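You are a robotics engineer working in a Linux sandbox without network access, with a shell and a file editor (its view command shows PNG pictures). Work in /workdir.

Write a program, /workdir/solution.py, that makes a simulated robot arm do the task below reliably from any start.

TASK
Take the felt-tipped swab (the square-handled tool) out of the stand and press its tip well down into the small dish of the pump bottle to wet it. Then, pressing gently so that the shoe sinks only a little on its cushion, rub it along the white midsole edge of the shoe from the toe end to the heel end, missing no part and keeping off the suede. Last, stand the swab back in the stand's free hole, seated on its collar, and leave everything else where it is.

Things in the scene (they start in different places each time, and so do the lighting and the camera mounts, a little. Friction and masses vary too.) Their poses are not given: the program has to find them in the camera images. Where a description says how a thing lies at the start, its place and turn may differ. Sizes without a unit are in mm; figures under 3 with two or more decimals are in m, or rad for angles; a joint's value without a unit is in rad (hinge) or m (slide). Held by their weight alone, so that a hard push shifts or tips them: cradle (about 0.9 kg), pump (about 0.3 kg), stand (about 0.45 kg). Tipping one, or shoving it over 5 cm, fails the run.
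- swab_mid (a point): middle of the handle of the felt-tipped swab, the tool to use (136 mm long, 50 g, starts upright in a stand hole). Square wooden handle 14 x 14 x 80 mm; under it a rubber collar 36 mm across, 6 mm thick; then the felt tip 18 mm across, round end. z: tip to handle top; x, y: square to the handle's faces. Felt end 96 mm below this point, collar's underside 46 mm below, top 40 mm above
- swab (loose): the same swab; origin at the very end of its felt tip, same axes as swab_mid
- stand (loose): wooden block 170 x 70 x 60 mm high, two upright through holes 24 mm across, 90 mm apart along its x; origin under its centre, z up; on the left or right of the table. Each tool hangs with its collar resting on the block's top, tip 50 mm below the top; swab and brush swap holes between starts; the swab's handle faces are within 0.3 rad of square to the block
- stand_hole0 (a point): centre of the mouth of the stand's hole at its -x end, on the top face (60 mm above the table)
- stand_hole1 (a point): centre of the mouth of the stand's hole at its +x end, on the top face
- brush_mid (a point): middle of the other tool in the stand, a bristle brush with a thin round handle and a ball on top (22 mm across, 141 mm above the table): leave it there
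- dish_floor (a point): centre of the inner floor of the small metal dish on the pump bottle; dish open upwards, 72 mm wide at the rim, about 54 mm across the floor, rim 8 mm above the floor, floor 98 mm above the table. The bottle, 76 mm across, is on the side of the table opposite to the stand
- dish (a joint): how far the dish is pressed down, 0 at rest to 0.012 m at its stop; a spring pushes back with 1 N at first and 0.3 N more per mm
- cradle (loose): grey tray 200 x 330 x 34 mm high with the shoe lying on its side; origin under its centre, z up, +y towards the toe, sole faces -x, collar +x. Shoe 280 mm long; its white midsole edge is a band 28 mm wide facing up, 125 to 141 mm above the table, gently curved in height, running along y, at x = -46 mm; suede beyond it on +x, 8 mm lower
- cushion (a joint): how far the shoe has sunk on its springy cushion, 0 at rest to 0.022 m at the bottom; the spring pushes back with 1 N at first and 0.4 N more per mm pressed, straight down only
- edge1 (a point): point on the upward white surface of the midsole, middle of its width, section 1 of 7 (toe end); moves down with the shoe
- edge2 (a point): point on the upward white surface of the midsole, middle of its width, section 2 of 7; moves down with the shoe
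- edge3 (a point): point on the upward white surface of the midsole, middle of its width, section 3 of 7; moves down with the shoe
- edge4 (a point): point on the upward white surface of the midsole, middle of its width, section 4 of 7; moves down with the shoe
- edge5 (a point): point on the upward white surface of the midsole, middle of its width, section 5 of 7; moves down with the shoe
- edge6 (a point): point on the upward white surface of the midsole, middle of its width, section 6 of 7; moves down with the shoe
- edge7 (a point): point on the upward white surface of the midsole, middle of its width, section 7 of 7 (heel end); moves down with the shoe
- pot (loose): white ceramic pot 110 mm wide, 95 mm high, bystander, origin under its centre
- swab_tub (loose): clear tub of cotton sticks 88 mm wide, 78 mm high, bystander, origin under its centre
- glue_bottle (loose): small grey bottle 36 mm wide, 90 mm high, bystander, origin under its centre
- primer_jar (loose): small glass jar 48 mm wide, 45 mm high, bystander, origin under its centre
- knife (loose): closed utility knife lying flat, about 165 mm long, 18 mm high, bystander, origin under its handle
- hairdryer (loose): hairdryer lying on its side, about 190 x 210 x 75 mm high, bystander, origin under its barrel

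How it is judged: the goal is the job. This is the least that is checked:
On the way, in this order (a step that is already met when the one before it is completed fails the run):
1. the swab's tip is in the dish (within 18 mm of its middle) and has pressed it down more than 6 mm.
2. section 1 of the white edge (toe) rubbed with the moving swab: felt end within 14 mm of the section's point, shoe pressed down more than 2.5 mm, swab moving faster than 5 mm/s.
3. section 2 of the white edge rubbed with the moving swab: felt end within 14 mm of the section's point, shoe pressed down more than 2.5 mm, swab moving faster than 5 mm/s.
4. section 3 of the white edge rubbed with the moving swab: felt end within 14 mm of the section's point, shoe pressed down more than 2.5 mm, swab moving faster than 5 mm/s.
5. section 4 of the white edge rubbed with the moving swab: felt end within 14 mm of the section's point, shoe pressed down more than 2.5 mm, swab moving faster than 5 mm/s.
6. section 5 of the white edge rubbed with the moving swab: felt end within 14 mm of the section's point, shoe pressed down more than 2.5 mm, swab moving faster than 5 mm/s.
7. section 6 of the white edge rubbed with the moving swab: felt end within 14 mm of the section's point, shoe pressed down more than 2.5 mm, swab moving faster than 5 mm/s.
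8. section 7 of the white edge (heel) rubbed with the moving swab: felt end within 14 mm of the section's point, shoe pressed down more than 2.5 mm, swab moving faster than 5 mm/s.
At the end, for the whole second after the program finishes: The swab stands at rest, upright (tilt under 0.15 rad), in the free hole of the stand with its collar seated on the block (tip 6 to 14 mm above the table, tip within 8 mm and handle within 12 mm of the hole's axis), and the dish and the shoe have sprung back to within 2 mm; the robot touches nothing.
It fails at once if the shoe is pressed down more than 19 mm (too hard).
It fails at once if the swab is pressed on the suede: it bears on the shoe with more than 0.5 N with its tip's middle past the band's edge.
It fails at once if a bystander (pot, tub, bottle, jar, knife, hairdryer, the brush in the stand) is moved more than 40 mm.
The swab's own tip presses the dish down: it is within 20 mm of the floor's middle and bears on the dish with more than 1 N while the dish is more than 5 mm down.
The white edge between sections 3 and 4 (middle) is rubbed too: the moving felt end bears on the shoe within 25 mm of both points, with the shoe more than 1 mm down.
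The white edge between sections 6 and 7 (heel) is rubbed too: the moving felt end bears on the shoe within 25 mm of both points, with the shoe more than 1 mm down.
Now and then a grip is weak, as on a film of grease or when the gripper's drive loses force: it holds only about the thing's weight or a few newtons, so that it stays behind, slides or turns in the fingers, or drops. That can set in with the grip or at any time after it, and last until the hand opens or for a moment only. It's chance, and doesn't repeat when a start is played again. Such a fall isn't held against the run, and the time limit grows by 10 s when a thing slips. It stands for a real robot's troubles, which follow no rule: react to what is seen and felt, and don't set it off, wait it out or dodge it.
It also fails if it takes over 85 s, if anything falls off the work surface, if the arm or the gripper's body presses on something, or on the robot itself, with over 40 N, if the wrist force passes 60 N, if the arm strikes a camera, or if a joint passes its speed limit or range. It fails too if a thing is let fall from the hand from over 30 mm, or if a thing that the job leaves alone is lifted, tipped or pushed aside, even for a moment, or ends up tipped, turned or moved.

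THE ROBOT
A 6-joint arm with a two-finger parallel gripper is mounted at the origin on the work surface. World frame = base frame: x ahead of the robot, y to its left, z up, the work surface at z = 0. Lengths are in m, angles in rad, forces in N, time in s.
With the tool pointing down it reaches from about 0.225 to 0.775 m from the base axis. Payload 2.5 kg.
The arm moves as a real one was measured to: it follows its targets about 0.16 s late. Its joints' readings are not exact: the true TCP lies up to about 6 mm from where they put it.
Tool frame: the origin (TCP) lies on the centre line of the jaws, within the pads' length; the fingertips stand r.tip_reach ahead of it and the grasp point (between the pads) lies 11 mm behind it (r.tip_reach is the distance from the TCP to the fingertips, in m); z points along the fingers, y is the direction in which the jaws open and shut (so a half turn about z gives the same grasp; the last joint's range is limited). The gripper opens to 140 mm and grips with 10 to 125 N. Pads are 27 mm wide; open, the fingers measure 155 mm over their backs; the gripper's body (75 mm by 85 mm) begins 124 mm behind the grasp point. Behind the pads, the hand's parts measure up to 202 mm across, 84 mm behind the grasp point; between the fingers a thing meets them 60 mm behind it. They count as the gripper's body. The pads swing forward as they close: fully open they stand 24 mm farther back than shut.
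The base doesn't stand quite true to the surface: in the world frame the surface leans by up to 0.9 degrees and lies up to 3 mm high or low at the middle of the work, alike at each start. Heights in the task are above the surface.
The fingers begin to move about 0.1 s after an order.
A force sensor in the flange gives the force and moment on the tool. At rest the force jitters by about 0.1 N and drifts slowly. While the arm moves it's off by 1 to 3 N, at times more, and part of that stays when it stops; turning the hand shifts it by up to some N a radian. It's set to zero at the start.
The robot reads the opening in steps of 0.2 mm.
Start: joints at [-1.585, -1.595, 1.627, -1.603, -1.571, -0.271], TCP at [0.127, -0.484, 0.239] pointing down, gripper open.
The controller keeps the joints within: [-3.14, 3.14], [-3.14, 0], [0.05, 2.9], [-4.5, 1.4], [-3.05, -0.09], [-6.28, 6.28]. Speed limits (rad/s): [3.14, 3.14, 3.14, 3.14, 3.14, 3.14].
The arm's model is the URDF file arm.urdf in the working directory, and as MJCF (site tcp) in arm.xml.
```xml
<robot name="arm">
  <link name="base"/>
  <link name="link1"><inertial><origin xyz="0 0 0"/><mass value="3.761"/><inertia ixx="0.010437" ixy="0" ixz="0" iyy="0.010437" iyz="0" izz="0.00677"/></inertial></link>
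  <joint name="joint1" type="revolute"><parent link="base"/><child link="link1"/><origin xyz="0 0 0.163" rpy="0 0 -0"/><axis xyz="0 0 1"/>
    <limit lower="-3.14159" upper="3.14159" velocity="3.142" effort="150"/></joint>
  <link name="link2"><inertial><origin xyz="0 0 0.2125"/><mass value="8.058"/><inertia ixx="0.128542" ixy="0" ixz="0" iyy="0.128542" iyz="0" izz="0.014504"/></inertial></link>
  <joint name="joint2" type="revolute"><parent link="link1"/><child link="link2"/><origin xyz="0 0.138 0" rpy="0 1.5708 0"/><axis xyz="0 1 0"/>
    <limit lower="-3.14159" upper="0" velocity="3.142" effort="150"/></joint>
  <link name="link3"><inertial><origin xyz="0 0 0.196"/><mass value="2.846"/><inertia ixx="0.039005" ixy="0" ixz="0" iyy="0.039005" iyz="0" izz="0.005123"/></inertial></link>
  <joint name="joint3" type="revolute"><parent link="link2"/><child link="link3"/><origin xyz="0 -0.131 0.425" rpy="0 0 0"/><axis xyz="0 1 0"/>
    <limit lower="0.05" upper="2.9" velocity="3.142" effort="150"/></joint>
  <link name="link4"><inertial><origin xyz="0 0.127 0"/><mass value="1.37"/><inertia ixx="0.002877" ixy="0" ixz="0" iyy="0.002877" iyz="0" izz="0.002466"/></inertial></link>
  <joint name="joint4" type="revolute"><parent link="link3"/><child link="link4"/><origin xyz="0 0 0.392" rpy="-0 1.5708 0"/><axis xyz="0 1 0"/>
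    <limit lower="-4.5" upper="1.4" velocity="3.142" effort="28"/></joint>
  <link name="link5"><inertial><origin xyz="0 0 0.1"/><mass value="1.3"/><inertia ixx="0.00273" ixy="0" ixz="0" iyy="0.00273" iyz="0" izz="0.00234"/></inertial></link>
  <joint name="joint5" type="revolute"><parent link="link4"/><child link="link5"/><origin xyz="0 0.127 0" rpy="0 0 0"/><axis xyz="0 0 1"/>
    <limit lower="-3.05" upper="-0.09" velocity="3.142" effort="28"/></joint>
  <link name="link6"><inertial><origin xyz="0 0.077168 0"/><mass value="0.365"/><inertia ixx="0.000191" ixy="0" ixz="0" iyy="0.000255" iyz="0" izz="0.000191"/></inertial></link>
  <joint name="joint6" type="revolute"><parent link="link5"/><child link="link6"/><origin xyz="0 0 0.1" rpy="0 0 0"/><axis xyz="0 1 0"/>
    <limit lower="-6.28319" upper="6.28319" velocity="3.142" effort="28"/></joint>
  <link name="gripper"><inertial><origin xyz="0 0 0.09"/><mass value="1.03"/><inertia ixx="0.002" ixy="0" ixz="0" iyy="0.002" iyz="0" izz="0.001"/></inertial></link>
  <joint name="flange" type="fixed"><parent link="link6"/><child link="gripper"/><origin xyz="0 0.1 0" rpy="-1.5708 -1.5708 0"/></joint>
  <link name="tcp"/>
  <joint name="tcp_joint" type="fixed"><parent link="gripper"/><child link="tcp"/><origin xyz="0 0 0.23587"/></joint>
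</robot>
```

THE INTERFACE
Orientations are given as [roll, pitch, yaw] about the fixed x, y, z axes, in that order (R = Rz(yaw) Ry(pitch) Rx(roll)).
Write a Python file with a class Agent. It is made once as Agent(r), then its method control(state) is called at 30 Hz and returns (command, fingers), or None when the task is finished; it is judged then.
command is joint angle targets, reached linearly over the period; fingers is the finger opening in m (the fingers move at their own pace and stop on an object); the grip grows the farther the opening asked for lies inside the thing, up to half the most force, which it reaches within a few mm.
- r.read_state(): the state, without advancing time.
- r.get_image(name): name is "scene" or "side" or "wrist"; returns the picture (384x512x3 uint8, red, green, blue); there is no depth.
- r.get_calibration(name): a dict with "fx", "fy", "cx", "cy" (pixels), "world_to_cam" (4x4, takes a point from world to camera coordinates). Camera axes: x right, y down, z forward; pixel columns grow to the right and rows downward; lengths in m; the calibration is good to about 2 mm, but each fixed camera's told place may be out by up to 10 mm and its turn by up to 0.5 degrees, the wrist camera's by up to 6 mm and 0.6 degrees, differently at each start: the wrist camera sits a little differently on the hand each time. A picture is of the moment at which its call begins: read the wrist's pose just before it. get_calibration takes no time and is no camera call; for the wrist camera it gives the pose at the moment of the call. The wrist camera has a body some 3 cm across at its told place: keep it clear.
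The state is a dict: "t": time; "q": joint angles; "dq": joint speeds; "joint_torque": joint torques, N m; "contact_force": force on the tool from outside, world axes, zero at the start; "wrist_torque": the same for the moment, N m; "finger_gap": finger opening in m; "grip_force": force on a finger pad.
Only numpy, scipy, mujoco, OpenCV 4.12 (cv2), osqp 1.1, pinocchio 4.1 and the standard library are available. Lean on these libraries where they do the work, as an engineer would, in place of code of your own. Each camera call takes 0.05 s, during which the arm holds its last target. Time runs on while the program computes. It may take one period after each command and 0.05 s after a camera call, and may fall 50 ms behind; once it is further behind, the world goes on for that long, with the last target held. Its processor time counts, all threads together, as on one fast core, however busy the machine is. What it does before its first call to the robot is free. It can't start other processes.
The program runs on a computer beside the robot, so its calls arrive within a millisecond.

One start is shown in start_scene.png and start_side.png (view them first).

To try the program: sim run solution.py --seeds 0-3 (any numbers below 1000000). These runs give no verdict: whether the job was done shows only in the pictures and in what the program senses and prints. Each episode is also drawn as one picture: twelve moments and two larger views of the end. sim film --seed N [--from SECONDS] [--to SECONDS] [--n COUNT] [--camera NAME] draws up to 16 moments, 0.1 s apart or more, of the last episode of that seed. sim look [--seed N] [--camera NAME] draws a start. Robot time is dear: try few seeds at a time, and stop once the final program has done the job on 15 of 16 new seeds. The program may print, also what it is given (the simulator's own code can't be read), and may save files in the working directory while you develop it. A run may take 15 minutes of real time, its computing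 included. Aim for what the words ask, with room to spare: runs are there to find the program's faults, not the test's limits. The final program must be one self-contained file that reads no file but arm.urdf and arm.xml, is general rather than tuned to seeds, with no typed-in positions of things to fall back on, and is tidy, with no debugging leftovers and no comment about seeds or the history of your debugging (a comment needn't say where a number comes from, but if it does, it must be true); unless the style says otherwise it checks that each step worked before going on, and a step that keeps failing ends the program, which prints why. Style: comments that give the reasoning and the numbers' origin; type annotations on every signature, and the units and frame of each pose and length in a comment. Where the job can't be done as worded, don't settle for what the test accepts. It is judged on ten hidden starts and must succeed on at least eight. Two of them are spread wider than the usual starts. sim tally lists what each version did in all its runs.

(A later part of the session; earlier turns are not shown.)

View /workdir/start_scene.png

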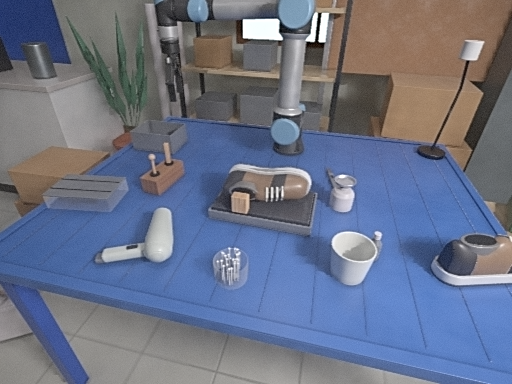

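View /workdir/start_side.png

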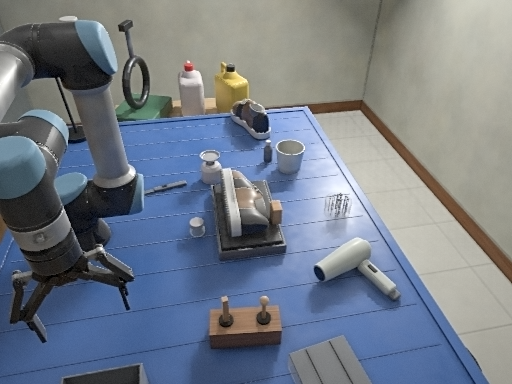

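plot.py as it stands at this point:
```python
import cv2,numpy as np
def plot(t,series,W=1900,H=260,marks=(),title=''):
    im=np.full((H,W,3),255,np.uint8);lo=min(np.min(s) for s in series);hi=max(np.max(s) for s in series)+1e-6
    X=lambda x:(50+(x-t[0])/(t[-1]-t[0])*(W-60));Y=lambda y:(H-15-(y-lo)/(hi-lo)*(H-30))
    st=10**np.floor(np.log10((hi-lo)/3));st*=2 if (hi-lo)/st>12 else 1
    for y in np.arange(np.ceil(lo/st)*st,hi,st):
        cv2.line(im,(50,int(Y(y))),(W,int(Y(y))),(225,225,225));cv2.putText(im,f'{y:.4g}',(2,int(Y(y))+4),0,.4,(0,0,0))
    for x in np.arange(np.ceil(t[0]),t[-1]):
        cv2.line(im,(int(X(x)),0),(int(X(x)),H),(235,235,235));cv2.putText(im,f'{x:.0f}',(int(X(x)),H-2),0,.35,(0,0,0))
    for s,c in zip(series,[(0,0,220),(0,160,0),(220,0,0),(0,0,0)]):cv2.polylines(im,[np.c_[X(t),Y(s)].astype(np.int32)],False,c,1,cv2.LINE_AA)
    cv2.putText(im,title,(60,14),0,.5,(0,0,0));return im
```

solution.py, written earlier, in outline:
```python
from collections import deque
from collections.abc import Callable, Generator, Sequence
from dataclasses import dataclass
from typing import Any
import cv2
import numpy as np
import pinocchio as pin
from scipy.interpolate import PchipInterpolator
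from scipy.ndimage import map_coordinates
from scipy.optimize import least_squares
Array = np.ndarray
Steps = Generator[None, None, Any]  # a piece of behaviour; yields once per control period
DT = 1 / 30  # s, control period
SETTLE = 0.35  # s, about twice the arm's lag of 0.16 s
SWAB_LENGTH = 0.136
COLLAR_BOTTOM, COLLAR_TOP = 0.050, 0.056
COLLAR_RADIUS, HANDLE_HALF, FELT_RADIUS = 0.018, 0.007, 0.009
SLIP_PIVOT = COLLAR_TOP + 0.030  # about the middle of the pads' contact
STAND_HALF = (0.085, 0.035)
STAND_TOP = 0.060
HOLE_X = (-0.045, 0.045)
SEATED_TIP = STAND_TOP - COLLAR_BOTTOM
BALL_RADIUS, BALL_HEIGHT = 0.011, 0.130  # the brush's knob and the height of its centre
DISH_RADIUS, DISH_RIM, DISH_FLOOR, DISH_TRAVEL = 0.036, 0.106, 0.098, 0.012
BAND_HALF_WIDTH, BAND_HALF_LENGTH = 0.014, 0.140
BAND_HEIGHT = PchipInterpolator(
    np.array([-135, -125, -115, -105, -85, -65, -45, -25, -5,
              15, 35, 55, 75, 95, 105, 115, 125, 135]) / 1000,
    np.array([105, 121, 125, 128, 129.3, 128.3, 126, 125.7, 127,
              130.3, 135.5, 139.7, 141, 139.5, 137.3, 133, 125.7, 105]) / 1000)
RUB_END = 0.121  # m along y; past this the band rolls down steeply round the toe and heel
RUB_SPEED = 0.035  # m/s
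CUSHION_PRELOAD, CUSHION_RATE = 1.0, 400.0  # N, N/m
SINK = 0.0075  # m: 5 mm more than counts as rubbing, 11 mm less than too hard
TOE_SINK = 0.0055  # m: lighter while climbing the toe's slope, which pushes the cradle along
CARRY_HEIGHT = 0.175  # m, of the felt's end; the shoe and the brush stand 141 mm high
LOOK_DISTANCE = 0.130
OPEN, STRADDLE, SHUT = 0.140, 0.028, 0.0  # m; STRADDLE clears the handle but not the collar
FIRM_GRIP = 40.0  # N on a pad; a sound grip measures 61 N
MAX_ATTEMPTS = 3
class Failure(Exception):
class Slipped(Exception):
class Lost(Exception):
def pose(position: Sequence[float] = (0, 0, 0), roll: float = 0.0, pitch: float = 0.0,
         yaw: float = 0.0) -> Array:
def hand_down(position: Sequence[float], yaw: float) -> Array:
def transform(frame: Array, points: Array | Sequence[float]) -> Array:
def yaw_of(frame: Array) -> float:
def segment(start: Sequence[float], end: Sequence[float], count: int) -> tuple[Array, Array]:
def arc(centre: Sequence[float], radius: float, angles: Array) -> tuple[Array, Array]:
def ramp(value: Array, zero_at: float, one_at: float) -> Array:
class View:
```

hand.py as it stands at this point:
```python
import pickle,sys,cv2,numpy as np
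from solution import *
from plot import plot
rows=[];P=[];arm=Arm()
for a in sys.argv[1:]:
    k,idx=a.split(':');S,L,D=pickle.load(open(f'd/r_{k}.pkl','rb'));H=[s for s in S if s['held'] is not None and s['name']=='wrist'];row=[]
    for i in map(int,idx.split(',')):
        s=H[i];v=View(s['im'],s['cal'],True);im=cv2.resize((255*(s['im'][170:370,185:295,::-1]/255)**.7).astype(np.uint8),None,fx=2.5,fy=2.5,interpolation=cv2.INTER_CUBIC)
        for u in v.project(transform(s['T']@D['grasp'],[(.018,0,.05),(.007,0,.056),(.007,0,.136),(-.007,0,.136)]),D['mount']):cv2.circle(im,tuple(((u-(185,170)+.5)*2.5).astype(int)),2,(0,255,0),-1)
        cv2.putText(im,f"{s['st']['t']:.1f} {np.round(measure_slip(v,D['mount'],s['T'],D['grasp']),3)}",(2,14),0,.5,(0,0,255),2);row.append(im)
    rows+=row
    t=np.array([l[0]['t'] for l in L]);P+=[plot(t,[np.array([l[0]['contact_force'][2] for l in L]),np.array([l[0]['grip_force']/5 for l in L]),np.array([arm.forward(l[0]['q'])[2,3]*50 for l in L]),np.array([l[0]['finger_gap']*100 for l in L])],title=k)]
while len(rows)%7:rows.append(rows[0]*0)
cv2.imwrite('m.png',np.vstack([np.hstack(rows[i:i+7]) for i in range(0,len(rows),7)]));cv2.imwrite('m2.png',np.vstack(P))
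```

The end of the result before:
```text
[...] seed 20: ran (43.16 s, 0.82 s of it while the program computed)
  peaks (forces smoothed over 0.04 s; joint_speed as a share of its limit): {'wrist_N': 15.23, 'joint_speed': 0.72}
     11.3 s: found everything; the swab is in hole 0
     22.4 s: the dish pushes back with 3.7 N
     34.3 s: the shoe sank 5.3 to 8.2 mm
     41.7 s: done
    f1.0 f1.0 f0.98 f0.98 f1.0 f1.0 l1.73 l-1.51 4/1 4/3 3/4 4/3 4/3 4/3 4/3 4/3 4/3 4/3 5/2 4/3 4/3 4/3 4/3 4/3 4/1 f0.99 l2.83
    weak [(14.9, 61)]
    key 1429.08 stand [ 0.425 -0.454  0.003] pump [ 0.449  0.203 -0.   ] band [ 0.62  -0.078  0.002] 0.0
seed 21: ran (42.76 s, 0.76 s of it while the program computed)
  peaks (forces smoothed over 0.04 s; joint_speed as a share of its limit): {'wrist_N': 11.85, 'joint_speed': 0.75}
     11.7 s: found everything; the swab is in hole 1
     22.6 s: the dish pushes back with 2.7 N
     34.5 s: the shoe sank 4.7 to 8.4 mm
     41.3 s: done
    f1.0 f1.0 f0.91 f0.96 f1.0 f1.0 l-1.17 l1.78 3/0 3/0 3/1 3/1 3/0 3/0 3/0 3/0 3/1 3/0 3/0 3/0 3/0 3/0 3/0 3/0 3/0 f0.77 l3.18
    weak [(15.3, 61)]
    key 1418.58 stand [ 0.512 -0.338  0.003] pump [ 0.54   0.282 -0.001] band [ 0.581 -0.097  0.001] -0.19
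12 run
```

```bash
cd /workdir; sed -i "s/measure_slip(v,D\['mount'\],s\['T'\],D\['grasp'\])/measure_slip(v,s['mount'],s['T']@D['grasp'])/; s/),D\['mount'\]):/),s['mount']):/" hand.py; python hand.py 1440.83:0,1,4,5,7,8 1428.98:0,1,4,7 1407.75:0,1,4 1429.08:2; python -c "
import pickle,cv2,numpy as np
S,L,D=pickle.load(open('d/r_1425.41.pkl','rb'));S2,L,D=pickle.load(open('d/r_1440.83.pkl','rb'))
cv2.imwrite('m3.png',np.hstack([S[5]['im'],S[4]['im'],S2[11]['im']])[...,::-1])"
```

View /workdir/m.png

View /workdir/m3.png

View /workdir/m2.png

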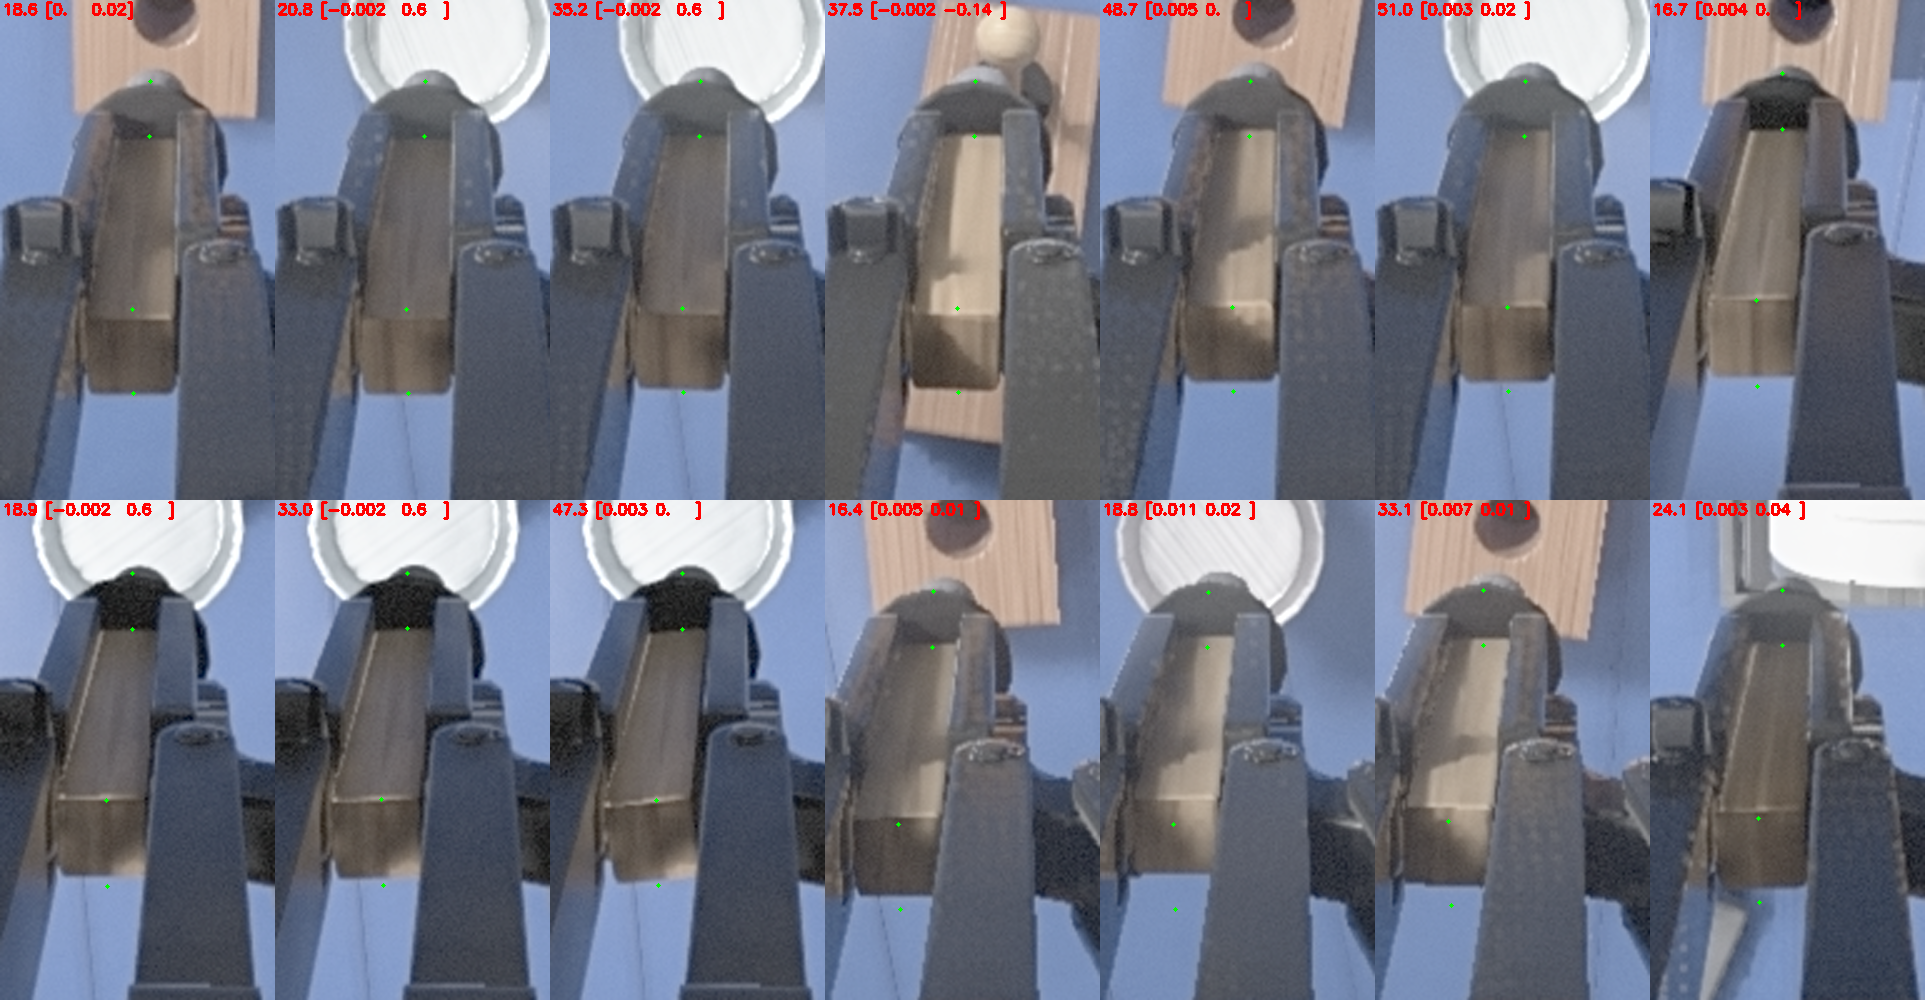

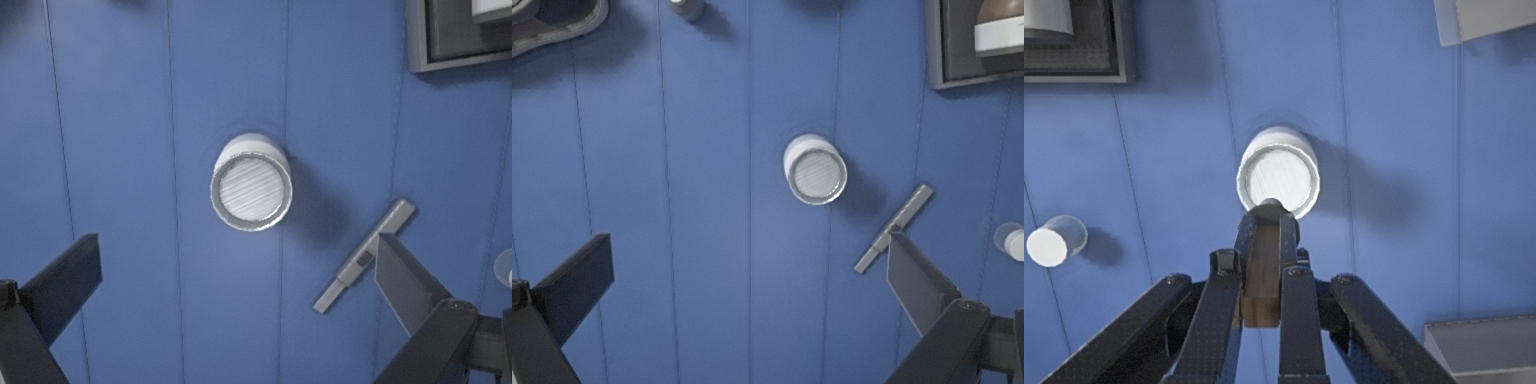

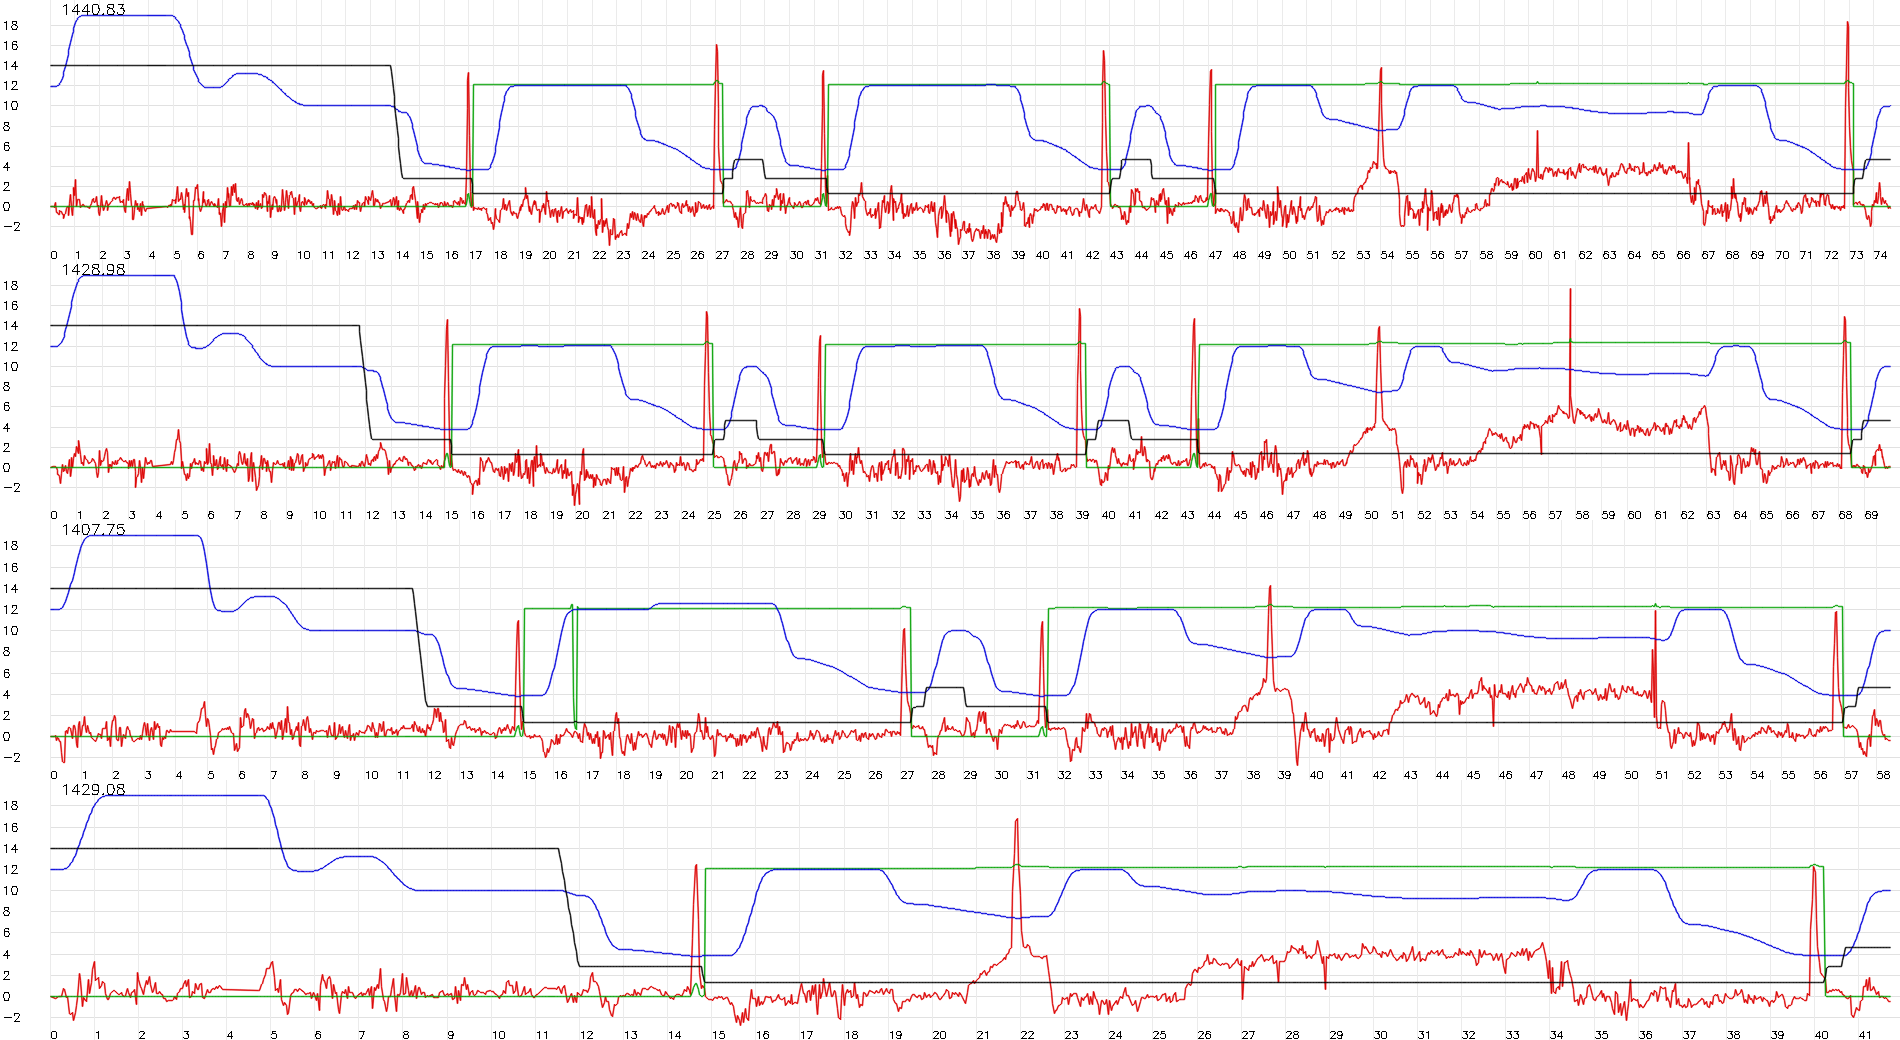

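```bash
cd /workdir; cat > prof.py <<'E'
import pickle,glob,sys,numpy as np
from solution import *
from plot import plot
arm=Arm();ys=np.arange(-124,124.1,1);A=[];B=[];C=[]
for f in sorted(glob.glob('d/r_*')):
    S,L,D=pickle.load(open(f,'rb'))
    p=transform(np.linalg.inv(D['band']),np.array([(arm.forward(l[0]['q'])@D['grasp'])[:3,3] for l in L]));F=np.array([l[0]['contact_force'] for l in L])@D['band'][:3,:3]
    k=np.where((abs(p[:,0])<.003)&(abs(p[:,1])<.125)&(p[:,2]<.16)&(np.array([l[2] for l in L])==0))[0]
    if len(k)<100 or np.ptp(k)>500:continue
    j=k[np.argmax(p[k,2]<.146)];i0=k[np.argmax(p[k,1]<p[k[20],1]-.0005)]
    rest=[i for i in range(k[0],k[0]+30) if abs(p[i+1,2]-p[i,2])<1e-4];z=F[rest].mean(0)
    k=k[(k>i0)&(k>k[0]+30)];k=k[:np.argmax(p[k,1]<p[k,1].min()+.0004)+1][::-1]
    sink=(F[k,2]-z[2]-1)/.4
    A.append(np.interp(ys,p[k,1]*1e3,sink));B.append(np.interp(ys,p[k,1]*1e3,sink+p[k,2]*1e3));C.append(np.interp(ys,p[k,1]*1e3,F[k,1]-z[1]))
A,B,C=map(np.array,(A,B,C));print(len(A))
q=lambda X:[np.percentile(X,k,0) for k in (10,50,90)]
cv2.imwrite('m.png',np.vstack([plot(ys/10,q(A),H=350,title='sink'),plot(ys/10,q(B)+[BAND_HEIGHT(ys/1e3)*1e3],H=450,title='height'),plot(ys/10,q(C),title='Fy')]))
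print(np.c_[ys,np.median(B,0)][4::10].round(1).tolist())
E
python prof.py
```

View /workdir/m.png

```text
17
[[-120.0, 121.2], [-110.0, 124.9], [-100.0, 127.1], [-90.0, 127.8], [-80.0, 127.4], [-70.0, 127.2], [-60.0, 126.1], [-50.0, 124.9], [-40.0, 124.6], [-30.0, 125.0], [-20.0, 124.9], [-10.0, 125.6], [0.0, 126.8], [10.0, 129.1], [20.0, 131.2], [30.0, 133.7], [40.0, 135.8], [50.0, 137.2], [60.0, 139.3], [70.0, 139.9], [80.0, 139.2], [90.0, 138.9], [100.0, 137.5], [110.0, 134.4], [120.0, 131.3]]
```

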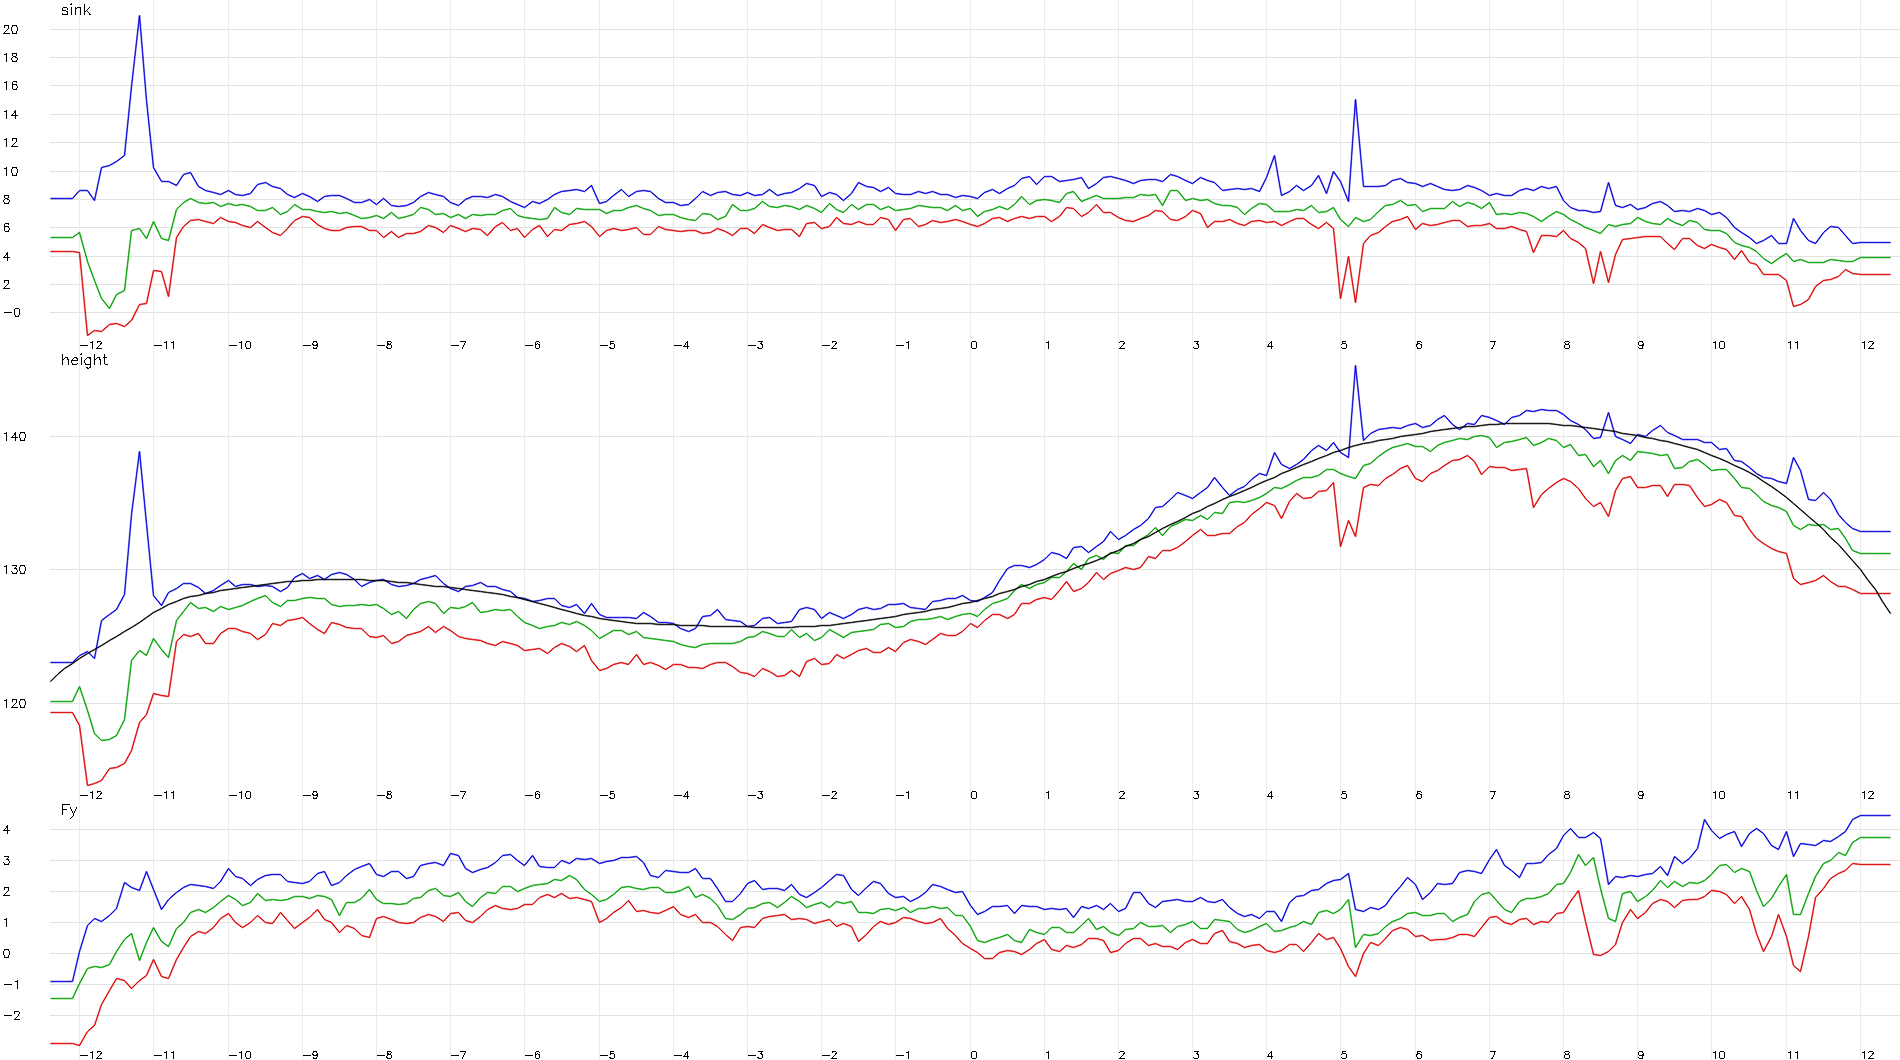

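```bash
cd /workdir; cat > spikes.py <<'E'
import pickle,glob,sys,numpy as np
from solution import *
np.set_printoptions(precision=1,suppress=True,linewidth=200)
arm=Arm()
for f in sorted(glob.glob('d/r_*')):
    S,L,D=pickle.load(open(f,'rb'))
    p=transform(np.linalg.inv(D['band']),np.array([(arm.forward(l[0]['q'])@D['grasp'])[:3,3] for l in L]));F=np.array([l[0]['contact_force'] for l in L])@D['band'][:3,:3];t=np.array([l[0]['t'] for l in L])
    k=np.where((abs(p[:,0])<.003)&(abs(p[:,1])<.125)&(p[:,2]<.16)&(np.array([l[2] for l in L])==0))[0]
    if len(k)<100 or np.ptp(k)>500:continue
    rest=[i for i in range(k[0],k[0]+30) if abs(p[i+1,2]-p[i,2])<1e-4];F-=F[rest].mean(0)
    j=k[np.argmax(p[k,1]<-.105)];print(f[4:],'heel',F[j:j+20,2])
    for i in k:
        if F[i,2]>7:print('     spike',round(t[i],2),round(p[i,1]*1000),F[i-3:i+7,2],F[i,:2])
E
python spikes.py
```

```text
1407.73.pkl heel [4.1 4.6 4.5 4.8 4.9 5.  5.2 4.7 5.7 5.6 5.3 5.  4.3 5.2 4.8 4.7 4.6 5.  3.5 3. ]
     spike 54.47 41 [4.3 5.2 3.3 7.2 4.4 4.5 4.4 4.5 4.1 4.7] [-1.3  1.7]
1407.75.pkl heel [ 3.2  3.5  4.   3.4  2.9  7.8  5.4  1.4 11.5  1.6  0.5  0.3  0.5  0.4  2.6  3.   3.   2.9  2.1  1. ]
     spike 50.89 -111 [ 4.   3.4  2.9  7.8  5.4  1.4 11.5  1.6  0.5  0.3] [0.6 0.6]
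     spike 50.99 -114 [ 7.8  5.4  1.4 11.5  1.6  0.5  0.3  0.5  0.4  2.6] [-2.   0.5]
1410.00.pkl heel [ 3.8  4.1  3.5  1.6  3.7  3.  12.2  8.9  5.   4.9  5.   4.6  1.5  2.8  3.   3.3  3.3  2.9  2.2  2. ]
     spike 33.28 -112 [ 1.6  3.7  3.  12.2  8.9  5.   4.9  5.   4.6  1.5] [-2.1 -0. ]
     spike 33.32 -113 [ 3.7  3.  12.2  8.9  5.   4.9  5.   4.6  1.5  2.8] [-1.4 -0.1]
1412.36.pkl heel [4.3 3.6 3.6 0.4 5.5 1.3 1.4 1.3 0.8 1.8 2.  1.9 3.7 3.1 3.6 4.3 4.  3.5 3.1 1.6]
1417.63.pkl heel [ 3.9  3.3  3.   0.2  5.   1.1 14.4  6.7  5.   5.4  5.3  1.1  4.4  4.3  4.3  4.1  3.9  3.6  3.   1.6]
     spike 33.71 -112 [ 0.2  5.   1.1 14.4  6.7  5.   5.4  5.3  1.1  4.4] [-3.1  1.3]
1418.58.pkl heel [ 4.4  4.6  4.7  4.   4.1 14.   3.5  3.8 -0.4 -0.4  1.1 -0.3  0.2  0.6  0.5  4.4  2.7  2.9  2.3  0.9]
     spike 34.19 -111 [ 4.7  4.   4.1 14.   3.5  3.8 -0.4 -0.4  1.1 -0.3] [-1.9  1.3]
1420.73.pkl heel [4.3 4.7 4.4 4.8 3.4 1.3 5.8 2.6 3.3 4.1 0.5 0.9 0.1 0.1 2.2 2.8 2.9 2.6 2.6 1.9]
1421.42.pkl heel [ 4.6  4.   4.1  2.5  3.9  3.3 10.7  1.1  1.6  0.8  0.4  0.6  3.1  3.7  3.6  4.1  4.3  3.7  3.1  1.9]
     spike 30.56 85 [ 3.6  3.6  3.2 10.3  2.7  3.4  3.3  4.   4.1  3.8] [-1.6 -1.4]
     spike 36.74 -112 [ 2.5  3.9  3.3 10.7  1.1  1.6  0.8  0.4  0.6  3.1] [-0.3  0.7]
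1421.49.pkl heel [3.8 3.7 3.2 2.3 6.9 3.1 3.1 3.3 2.  1.3 1.  1.5 2.6 3.2 3.6 4.2 3.8 3.5 2.5 1.9]
1425.41.pkl heel [5.3 5.7 5.3 1.3 1.3 3.8 3.2 0.2 1.2 0.8 1.  1.2 3.  3.5 3.8 4.  3.8 3.6 2.9 2.1]
     spike 27.21 111 [2.1 2.7 2.7 7.1 7.2 2.7 2.5 2.5 3.1 3.3] [-1.  -0.2]
     spike 27.24 110 [2.7 2.7 7.1 7.2 2.7 2.5 2.5 3.1 3.3 3.2] [-1.6 -0.2]
1426.66.pkl heel [ 4.4  4.2  3.4 -0.1  3.6  3.8 -0.  10.6  0.3  0.9  5.6  4.6  3.   0.8  2.8  3.1  2.8  2.5  1.6  0.8]
     spike 37.02 -113 [ 3.6  3.8 -0.  10.6  0.3  0.9  5.6  4.6  3.   0.8] [-1.1  0.3]
1426.68.pkl heel [4.7 4.7 3.9 2.3 4.1 3.8 0.7 2.  1.5 1.  0.6 2.5 1.3 2.  2.8 3.  3.1 2.7 1.9 1.4]
     spike 32.33 52 [ 3.3  3.   2.7 12.   3.2  3.1  4.   3.8  3.5  3.6] [-1.8  1.1]
1428.98.pkl heel [3.5 3.9 4.6 4.7 4.6 4.2 4.6 4.7 4.9 5.2 5.  5.6 5.6 5.6 5.7 5.8 5.7 4.9 4.3 3.7]
     spike 57.8 41 [ 4.9  4.6  4.8 17.4  6.9  4.3  4.3  4.1  4.6  5.1] [-3.1  0.1]
1429.08.pkl heel [4.7 4.  3.3 1.7 3.4 0.3 2.7 0.5 0.4 0.8 1.  0.7 3.3 1.  3.3 3.3 3.4 2.8 2.  1.7]
1431.04.pkl heel [5.2 5.2 4.4 4.7 3.6 0.9 0.8 4.6 0.7 1.7 0.3 0.8 0.5 0.2 0.1 0.1 0.4 3.3 1.8 0.6]
     spike 31.11 49 [ 4.2  4.1  3.4 16.8  3.9  3.7  3.6  3.7  4.2  3.9] [-3.6  0.3]
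1440.83.pkl heel [3.6 3.4 2.9 6.9 3.2 3.4 1.7 0.9 1.6 0.7 1.2 2.5 1.1 3.1 2.8 3.2 2.8 2.6 2.  0.9]
     spike 60.36 86 [3.1 3.  3.6 8.  3.4 3.4 3.3 3.7 3.7 3.2] [-1.5 -0.2]
1441.31.pkl heel [4.1 3.6 2.9 1.9 3.2 1.8 3.  5.5 5.  4.8 4.9 4.4 0.8 2.5 3.3 3.9 2.9 2.6 2.  1.5]
     spike 28.71 52 [ 3.3  2.9  2.9 10.5  2.6  2.9  2.9  3.7  3.7  3.9] [-2.  -1.1]
```

```bash
cd /workdir; sim film --seed 16 --from 35.2 --to 36.7 --n 16 --camera wrist; sim film --seed 16 --from 35.2 --to 36.7 --n 16 --camera scene; python -c "
import cv2,glob
for f in sorted(glob.glob('pics/part*')):print(f,cv2.imread(f).shape)"
```

```text
picture: /workdir/pics/part_1_16.png
picture: /workdir/pics/part_2_16.png
pics/part_0_3.png (900, 1200, 3)
pics/part_1_16.png (900, 1200, 3)
pics/part_2_16.png (900, 1200, 3)
```

View /workdir/pics/part_1_16.png

View /workdir/pics/part_2_16.png

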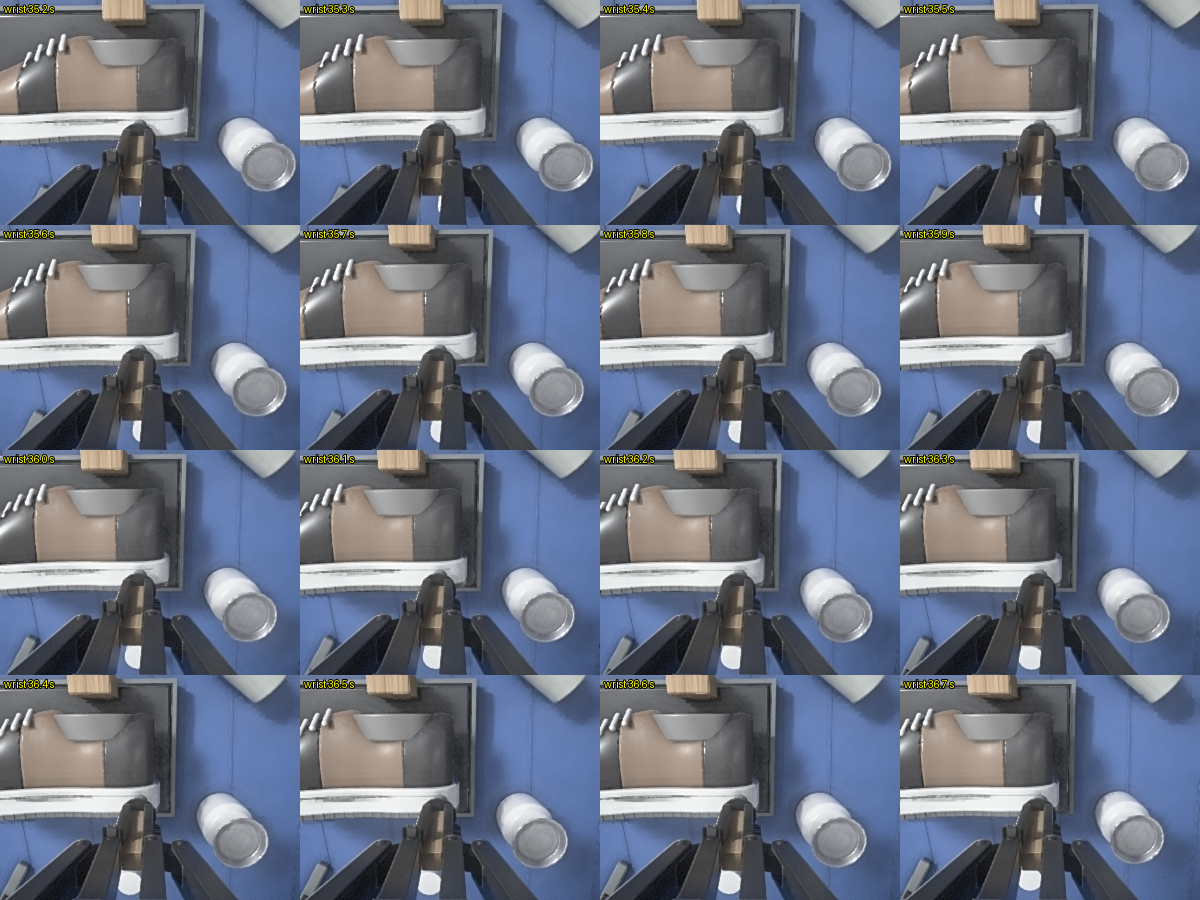

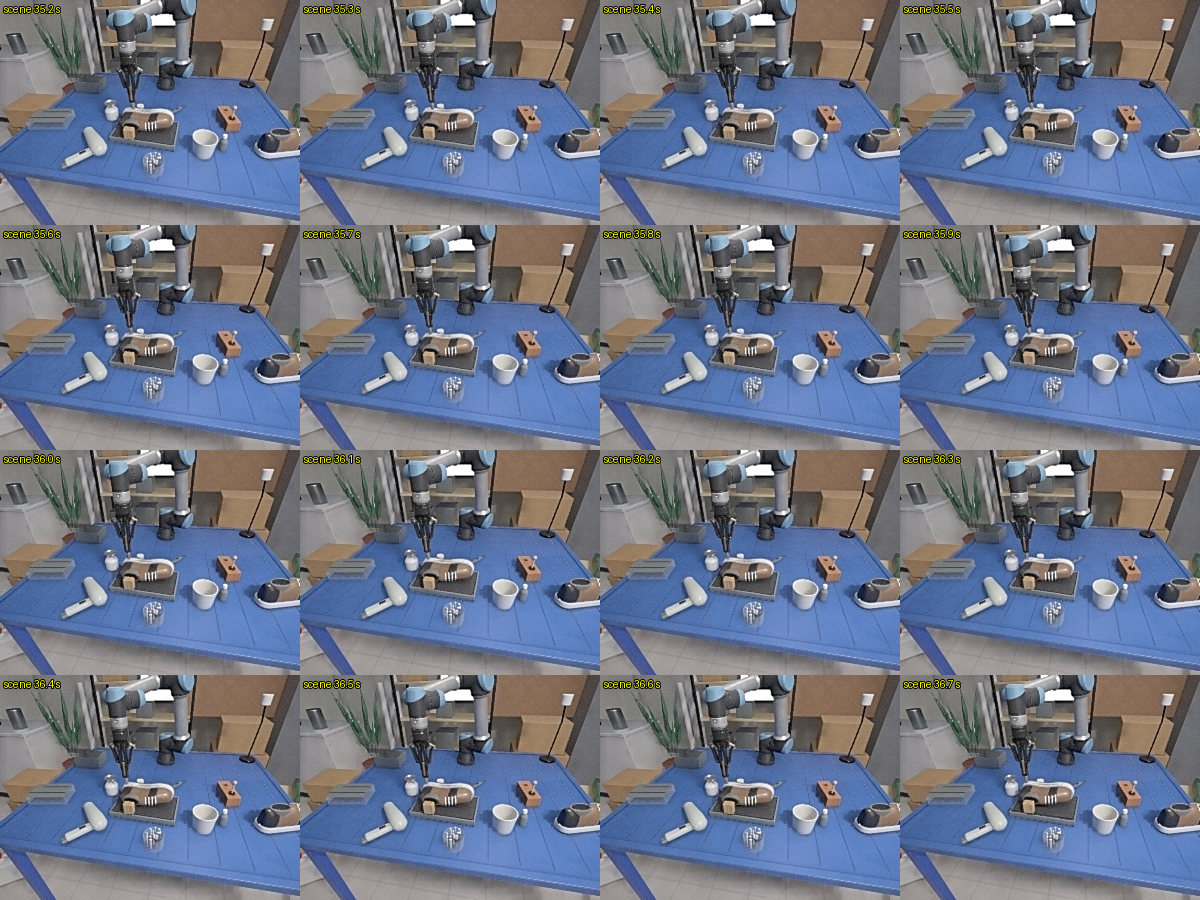

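```bash
cd /workdir; sim film --seed 16 --from 0 --to 1.5 --n 16 --camera scene; cat > moved.py <<'E'
import pickle,glob,sys,numpy as np
from solution import *
def shift(a,b,u,h):
    a=cv2.cvtColor(a,cv2.COLOR_RGB2GRAY).astype(np.float32);b=cv2.cvtColor(b,cv2.COLOR_RGB2GRAY).astype(np.float32)
    x,y=np.round(u).astype(int);W=np.array([[1,0,x-h[0]],[0,1,y-h[1]]],np.float32)
    try:_,W2=cv2.findTransformECC(a[y-h[1]:y+h[1],x-h[0]:x+h[0]],b,W.copy(),cv2.MOTION_TRANSLATION,(3,50,1e-4),None,3)
    except Exception:return np.full(2,np.nan)
    return (W2-W)[:,2]
if __name__=='__main__':
  for f in sorted(glob.glob('d/r_*')):
    S,L,D=pickle.load(open(f,'rb'));v=View(S[0]['im'],S[0]['cal'],False);o=[]
    for n,p,h in (('band',(.05,0,.09),(40,18)),('pump',(0,0,.05),(16,20)),('stand',(.06,0,.02),(20,12))):
        P=transform(D[n],p);o.append(f"{n} {np.round(shift(S[0]['im'],S[-2]['im'],v.project(P),h)*np.linalg.norm(P-v.eye)/299*1000,1)}")
    print(f,*o)
E
python moved.py; python -c "
from moved import *
a=cv2.imread('pics/part_3_16.png')[:225,:300];b=cv2.imread('pics/part_2_16.png')
S,L,D=pickle.load(open('d/r_1431.04.pkl','rb'));v=View(S[0]['im'],S[0]['cal'],False);P=transform(D['band'],(.05,.03,.1));k=(v.project(P-(0,0,.001))-v.project(P))[1]*300/512
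print([round(float(shift(a,b[i//4*225:i//4*225+225,i%4*300:i%4*300+300],(154,122),(13,8))[1]/k),1) for i in range(16)])"
```

```text
picture: /workdir/pics/part_3_16.png
d/r_1407.73.pkl band [-0.1  0.3] pump [-0.  -0.1] stand [-0.8  1.1]
d/r_1407.75.pkl band [-1.5 -0.4] pump [-0.1  0.1] stand [-0.1  0.1]
d/r_1410.00.pkl band [0.  0.2] pump [ 0.2 -0.1] stand [0.1 0.3]
d/r_1412.36.pkl band [0.  0.4] pump [-1.1  0.1] stand [-0.1 -0.2]
d/r_1417.63.pkl band [-0.1  0. ] pump [-0.  -0.2] stand [-0.2  0.3]
d/r_1418.58.pkl band [-2.8 -0.1] pump [ 0.1 -0.6] stand [-1.1 -0.3]
d/r_1420.73.pkl band [-1.9 -0.2] pump [0.  0.1] stand [-0.4  1.2]
d/r_1421.42.pkl band [-0.1  0.1] pump [-0.  -0.3] stand [0.1 0.2]
d/r_1421.49.pkl band [-0.   0.1] pump [-0.4  0.1] stand [-0.2  0.2]
d/r_1425.41.pkl band [-1.4  0.2] pump [-0.   0.1] stand [-1.1  0.5]
d/r_1426.66.pkl band [0.8 0.4] pump [0.1 0.1] stand [-0.8 -0. ]
d/r_1426.68.pkl band [ 0.  -0.3] pump [ 0.4 -0.6] stand [ 0.3 -1.6]
d/r_1428.98.pkl band [3.2 0.7] pump [0.  0.1] stand [ 0.1 -0.2]
d/r_1429.08.pkl band [-0.3  0.2] pump [-0.1 -0.1] stand [0.2 0.2]
d/r_1431.04.pkl band [-3.5 -0. ] pump [-0.6 -0.4] stand [-0.   0.3]
d/r_1437.51.pkl band [0.1 0.2] pump [-0.1 -0.1] stand [-0.2  0. ]
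d/r_1440.83.pkl band [-0.   0.1] pump [ 0.1 -0.1] stand [0.  0.4]
d/r_1441.31.pkl band [-0.  0.] pump [-0.1 -0.1] stand [-0.2  0.2]
[6.9, 7.1, 7.0, 7.4, 8.2, 7.8, 7.8, 7.8, 8.1, 8.1, 7.0, 5.8, 4.8, 4.4, 3.1, -2.4]
```

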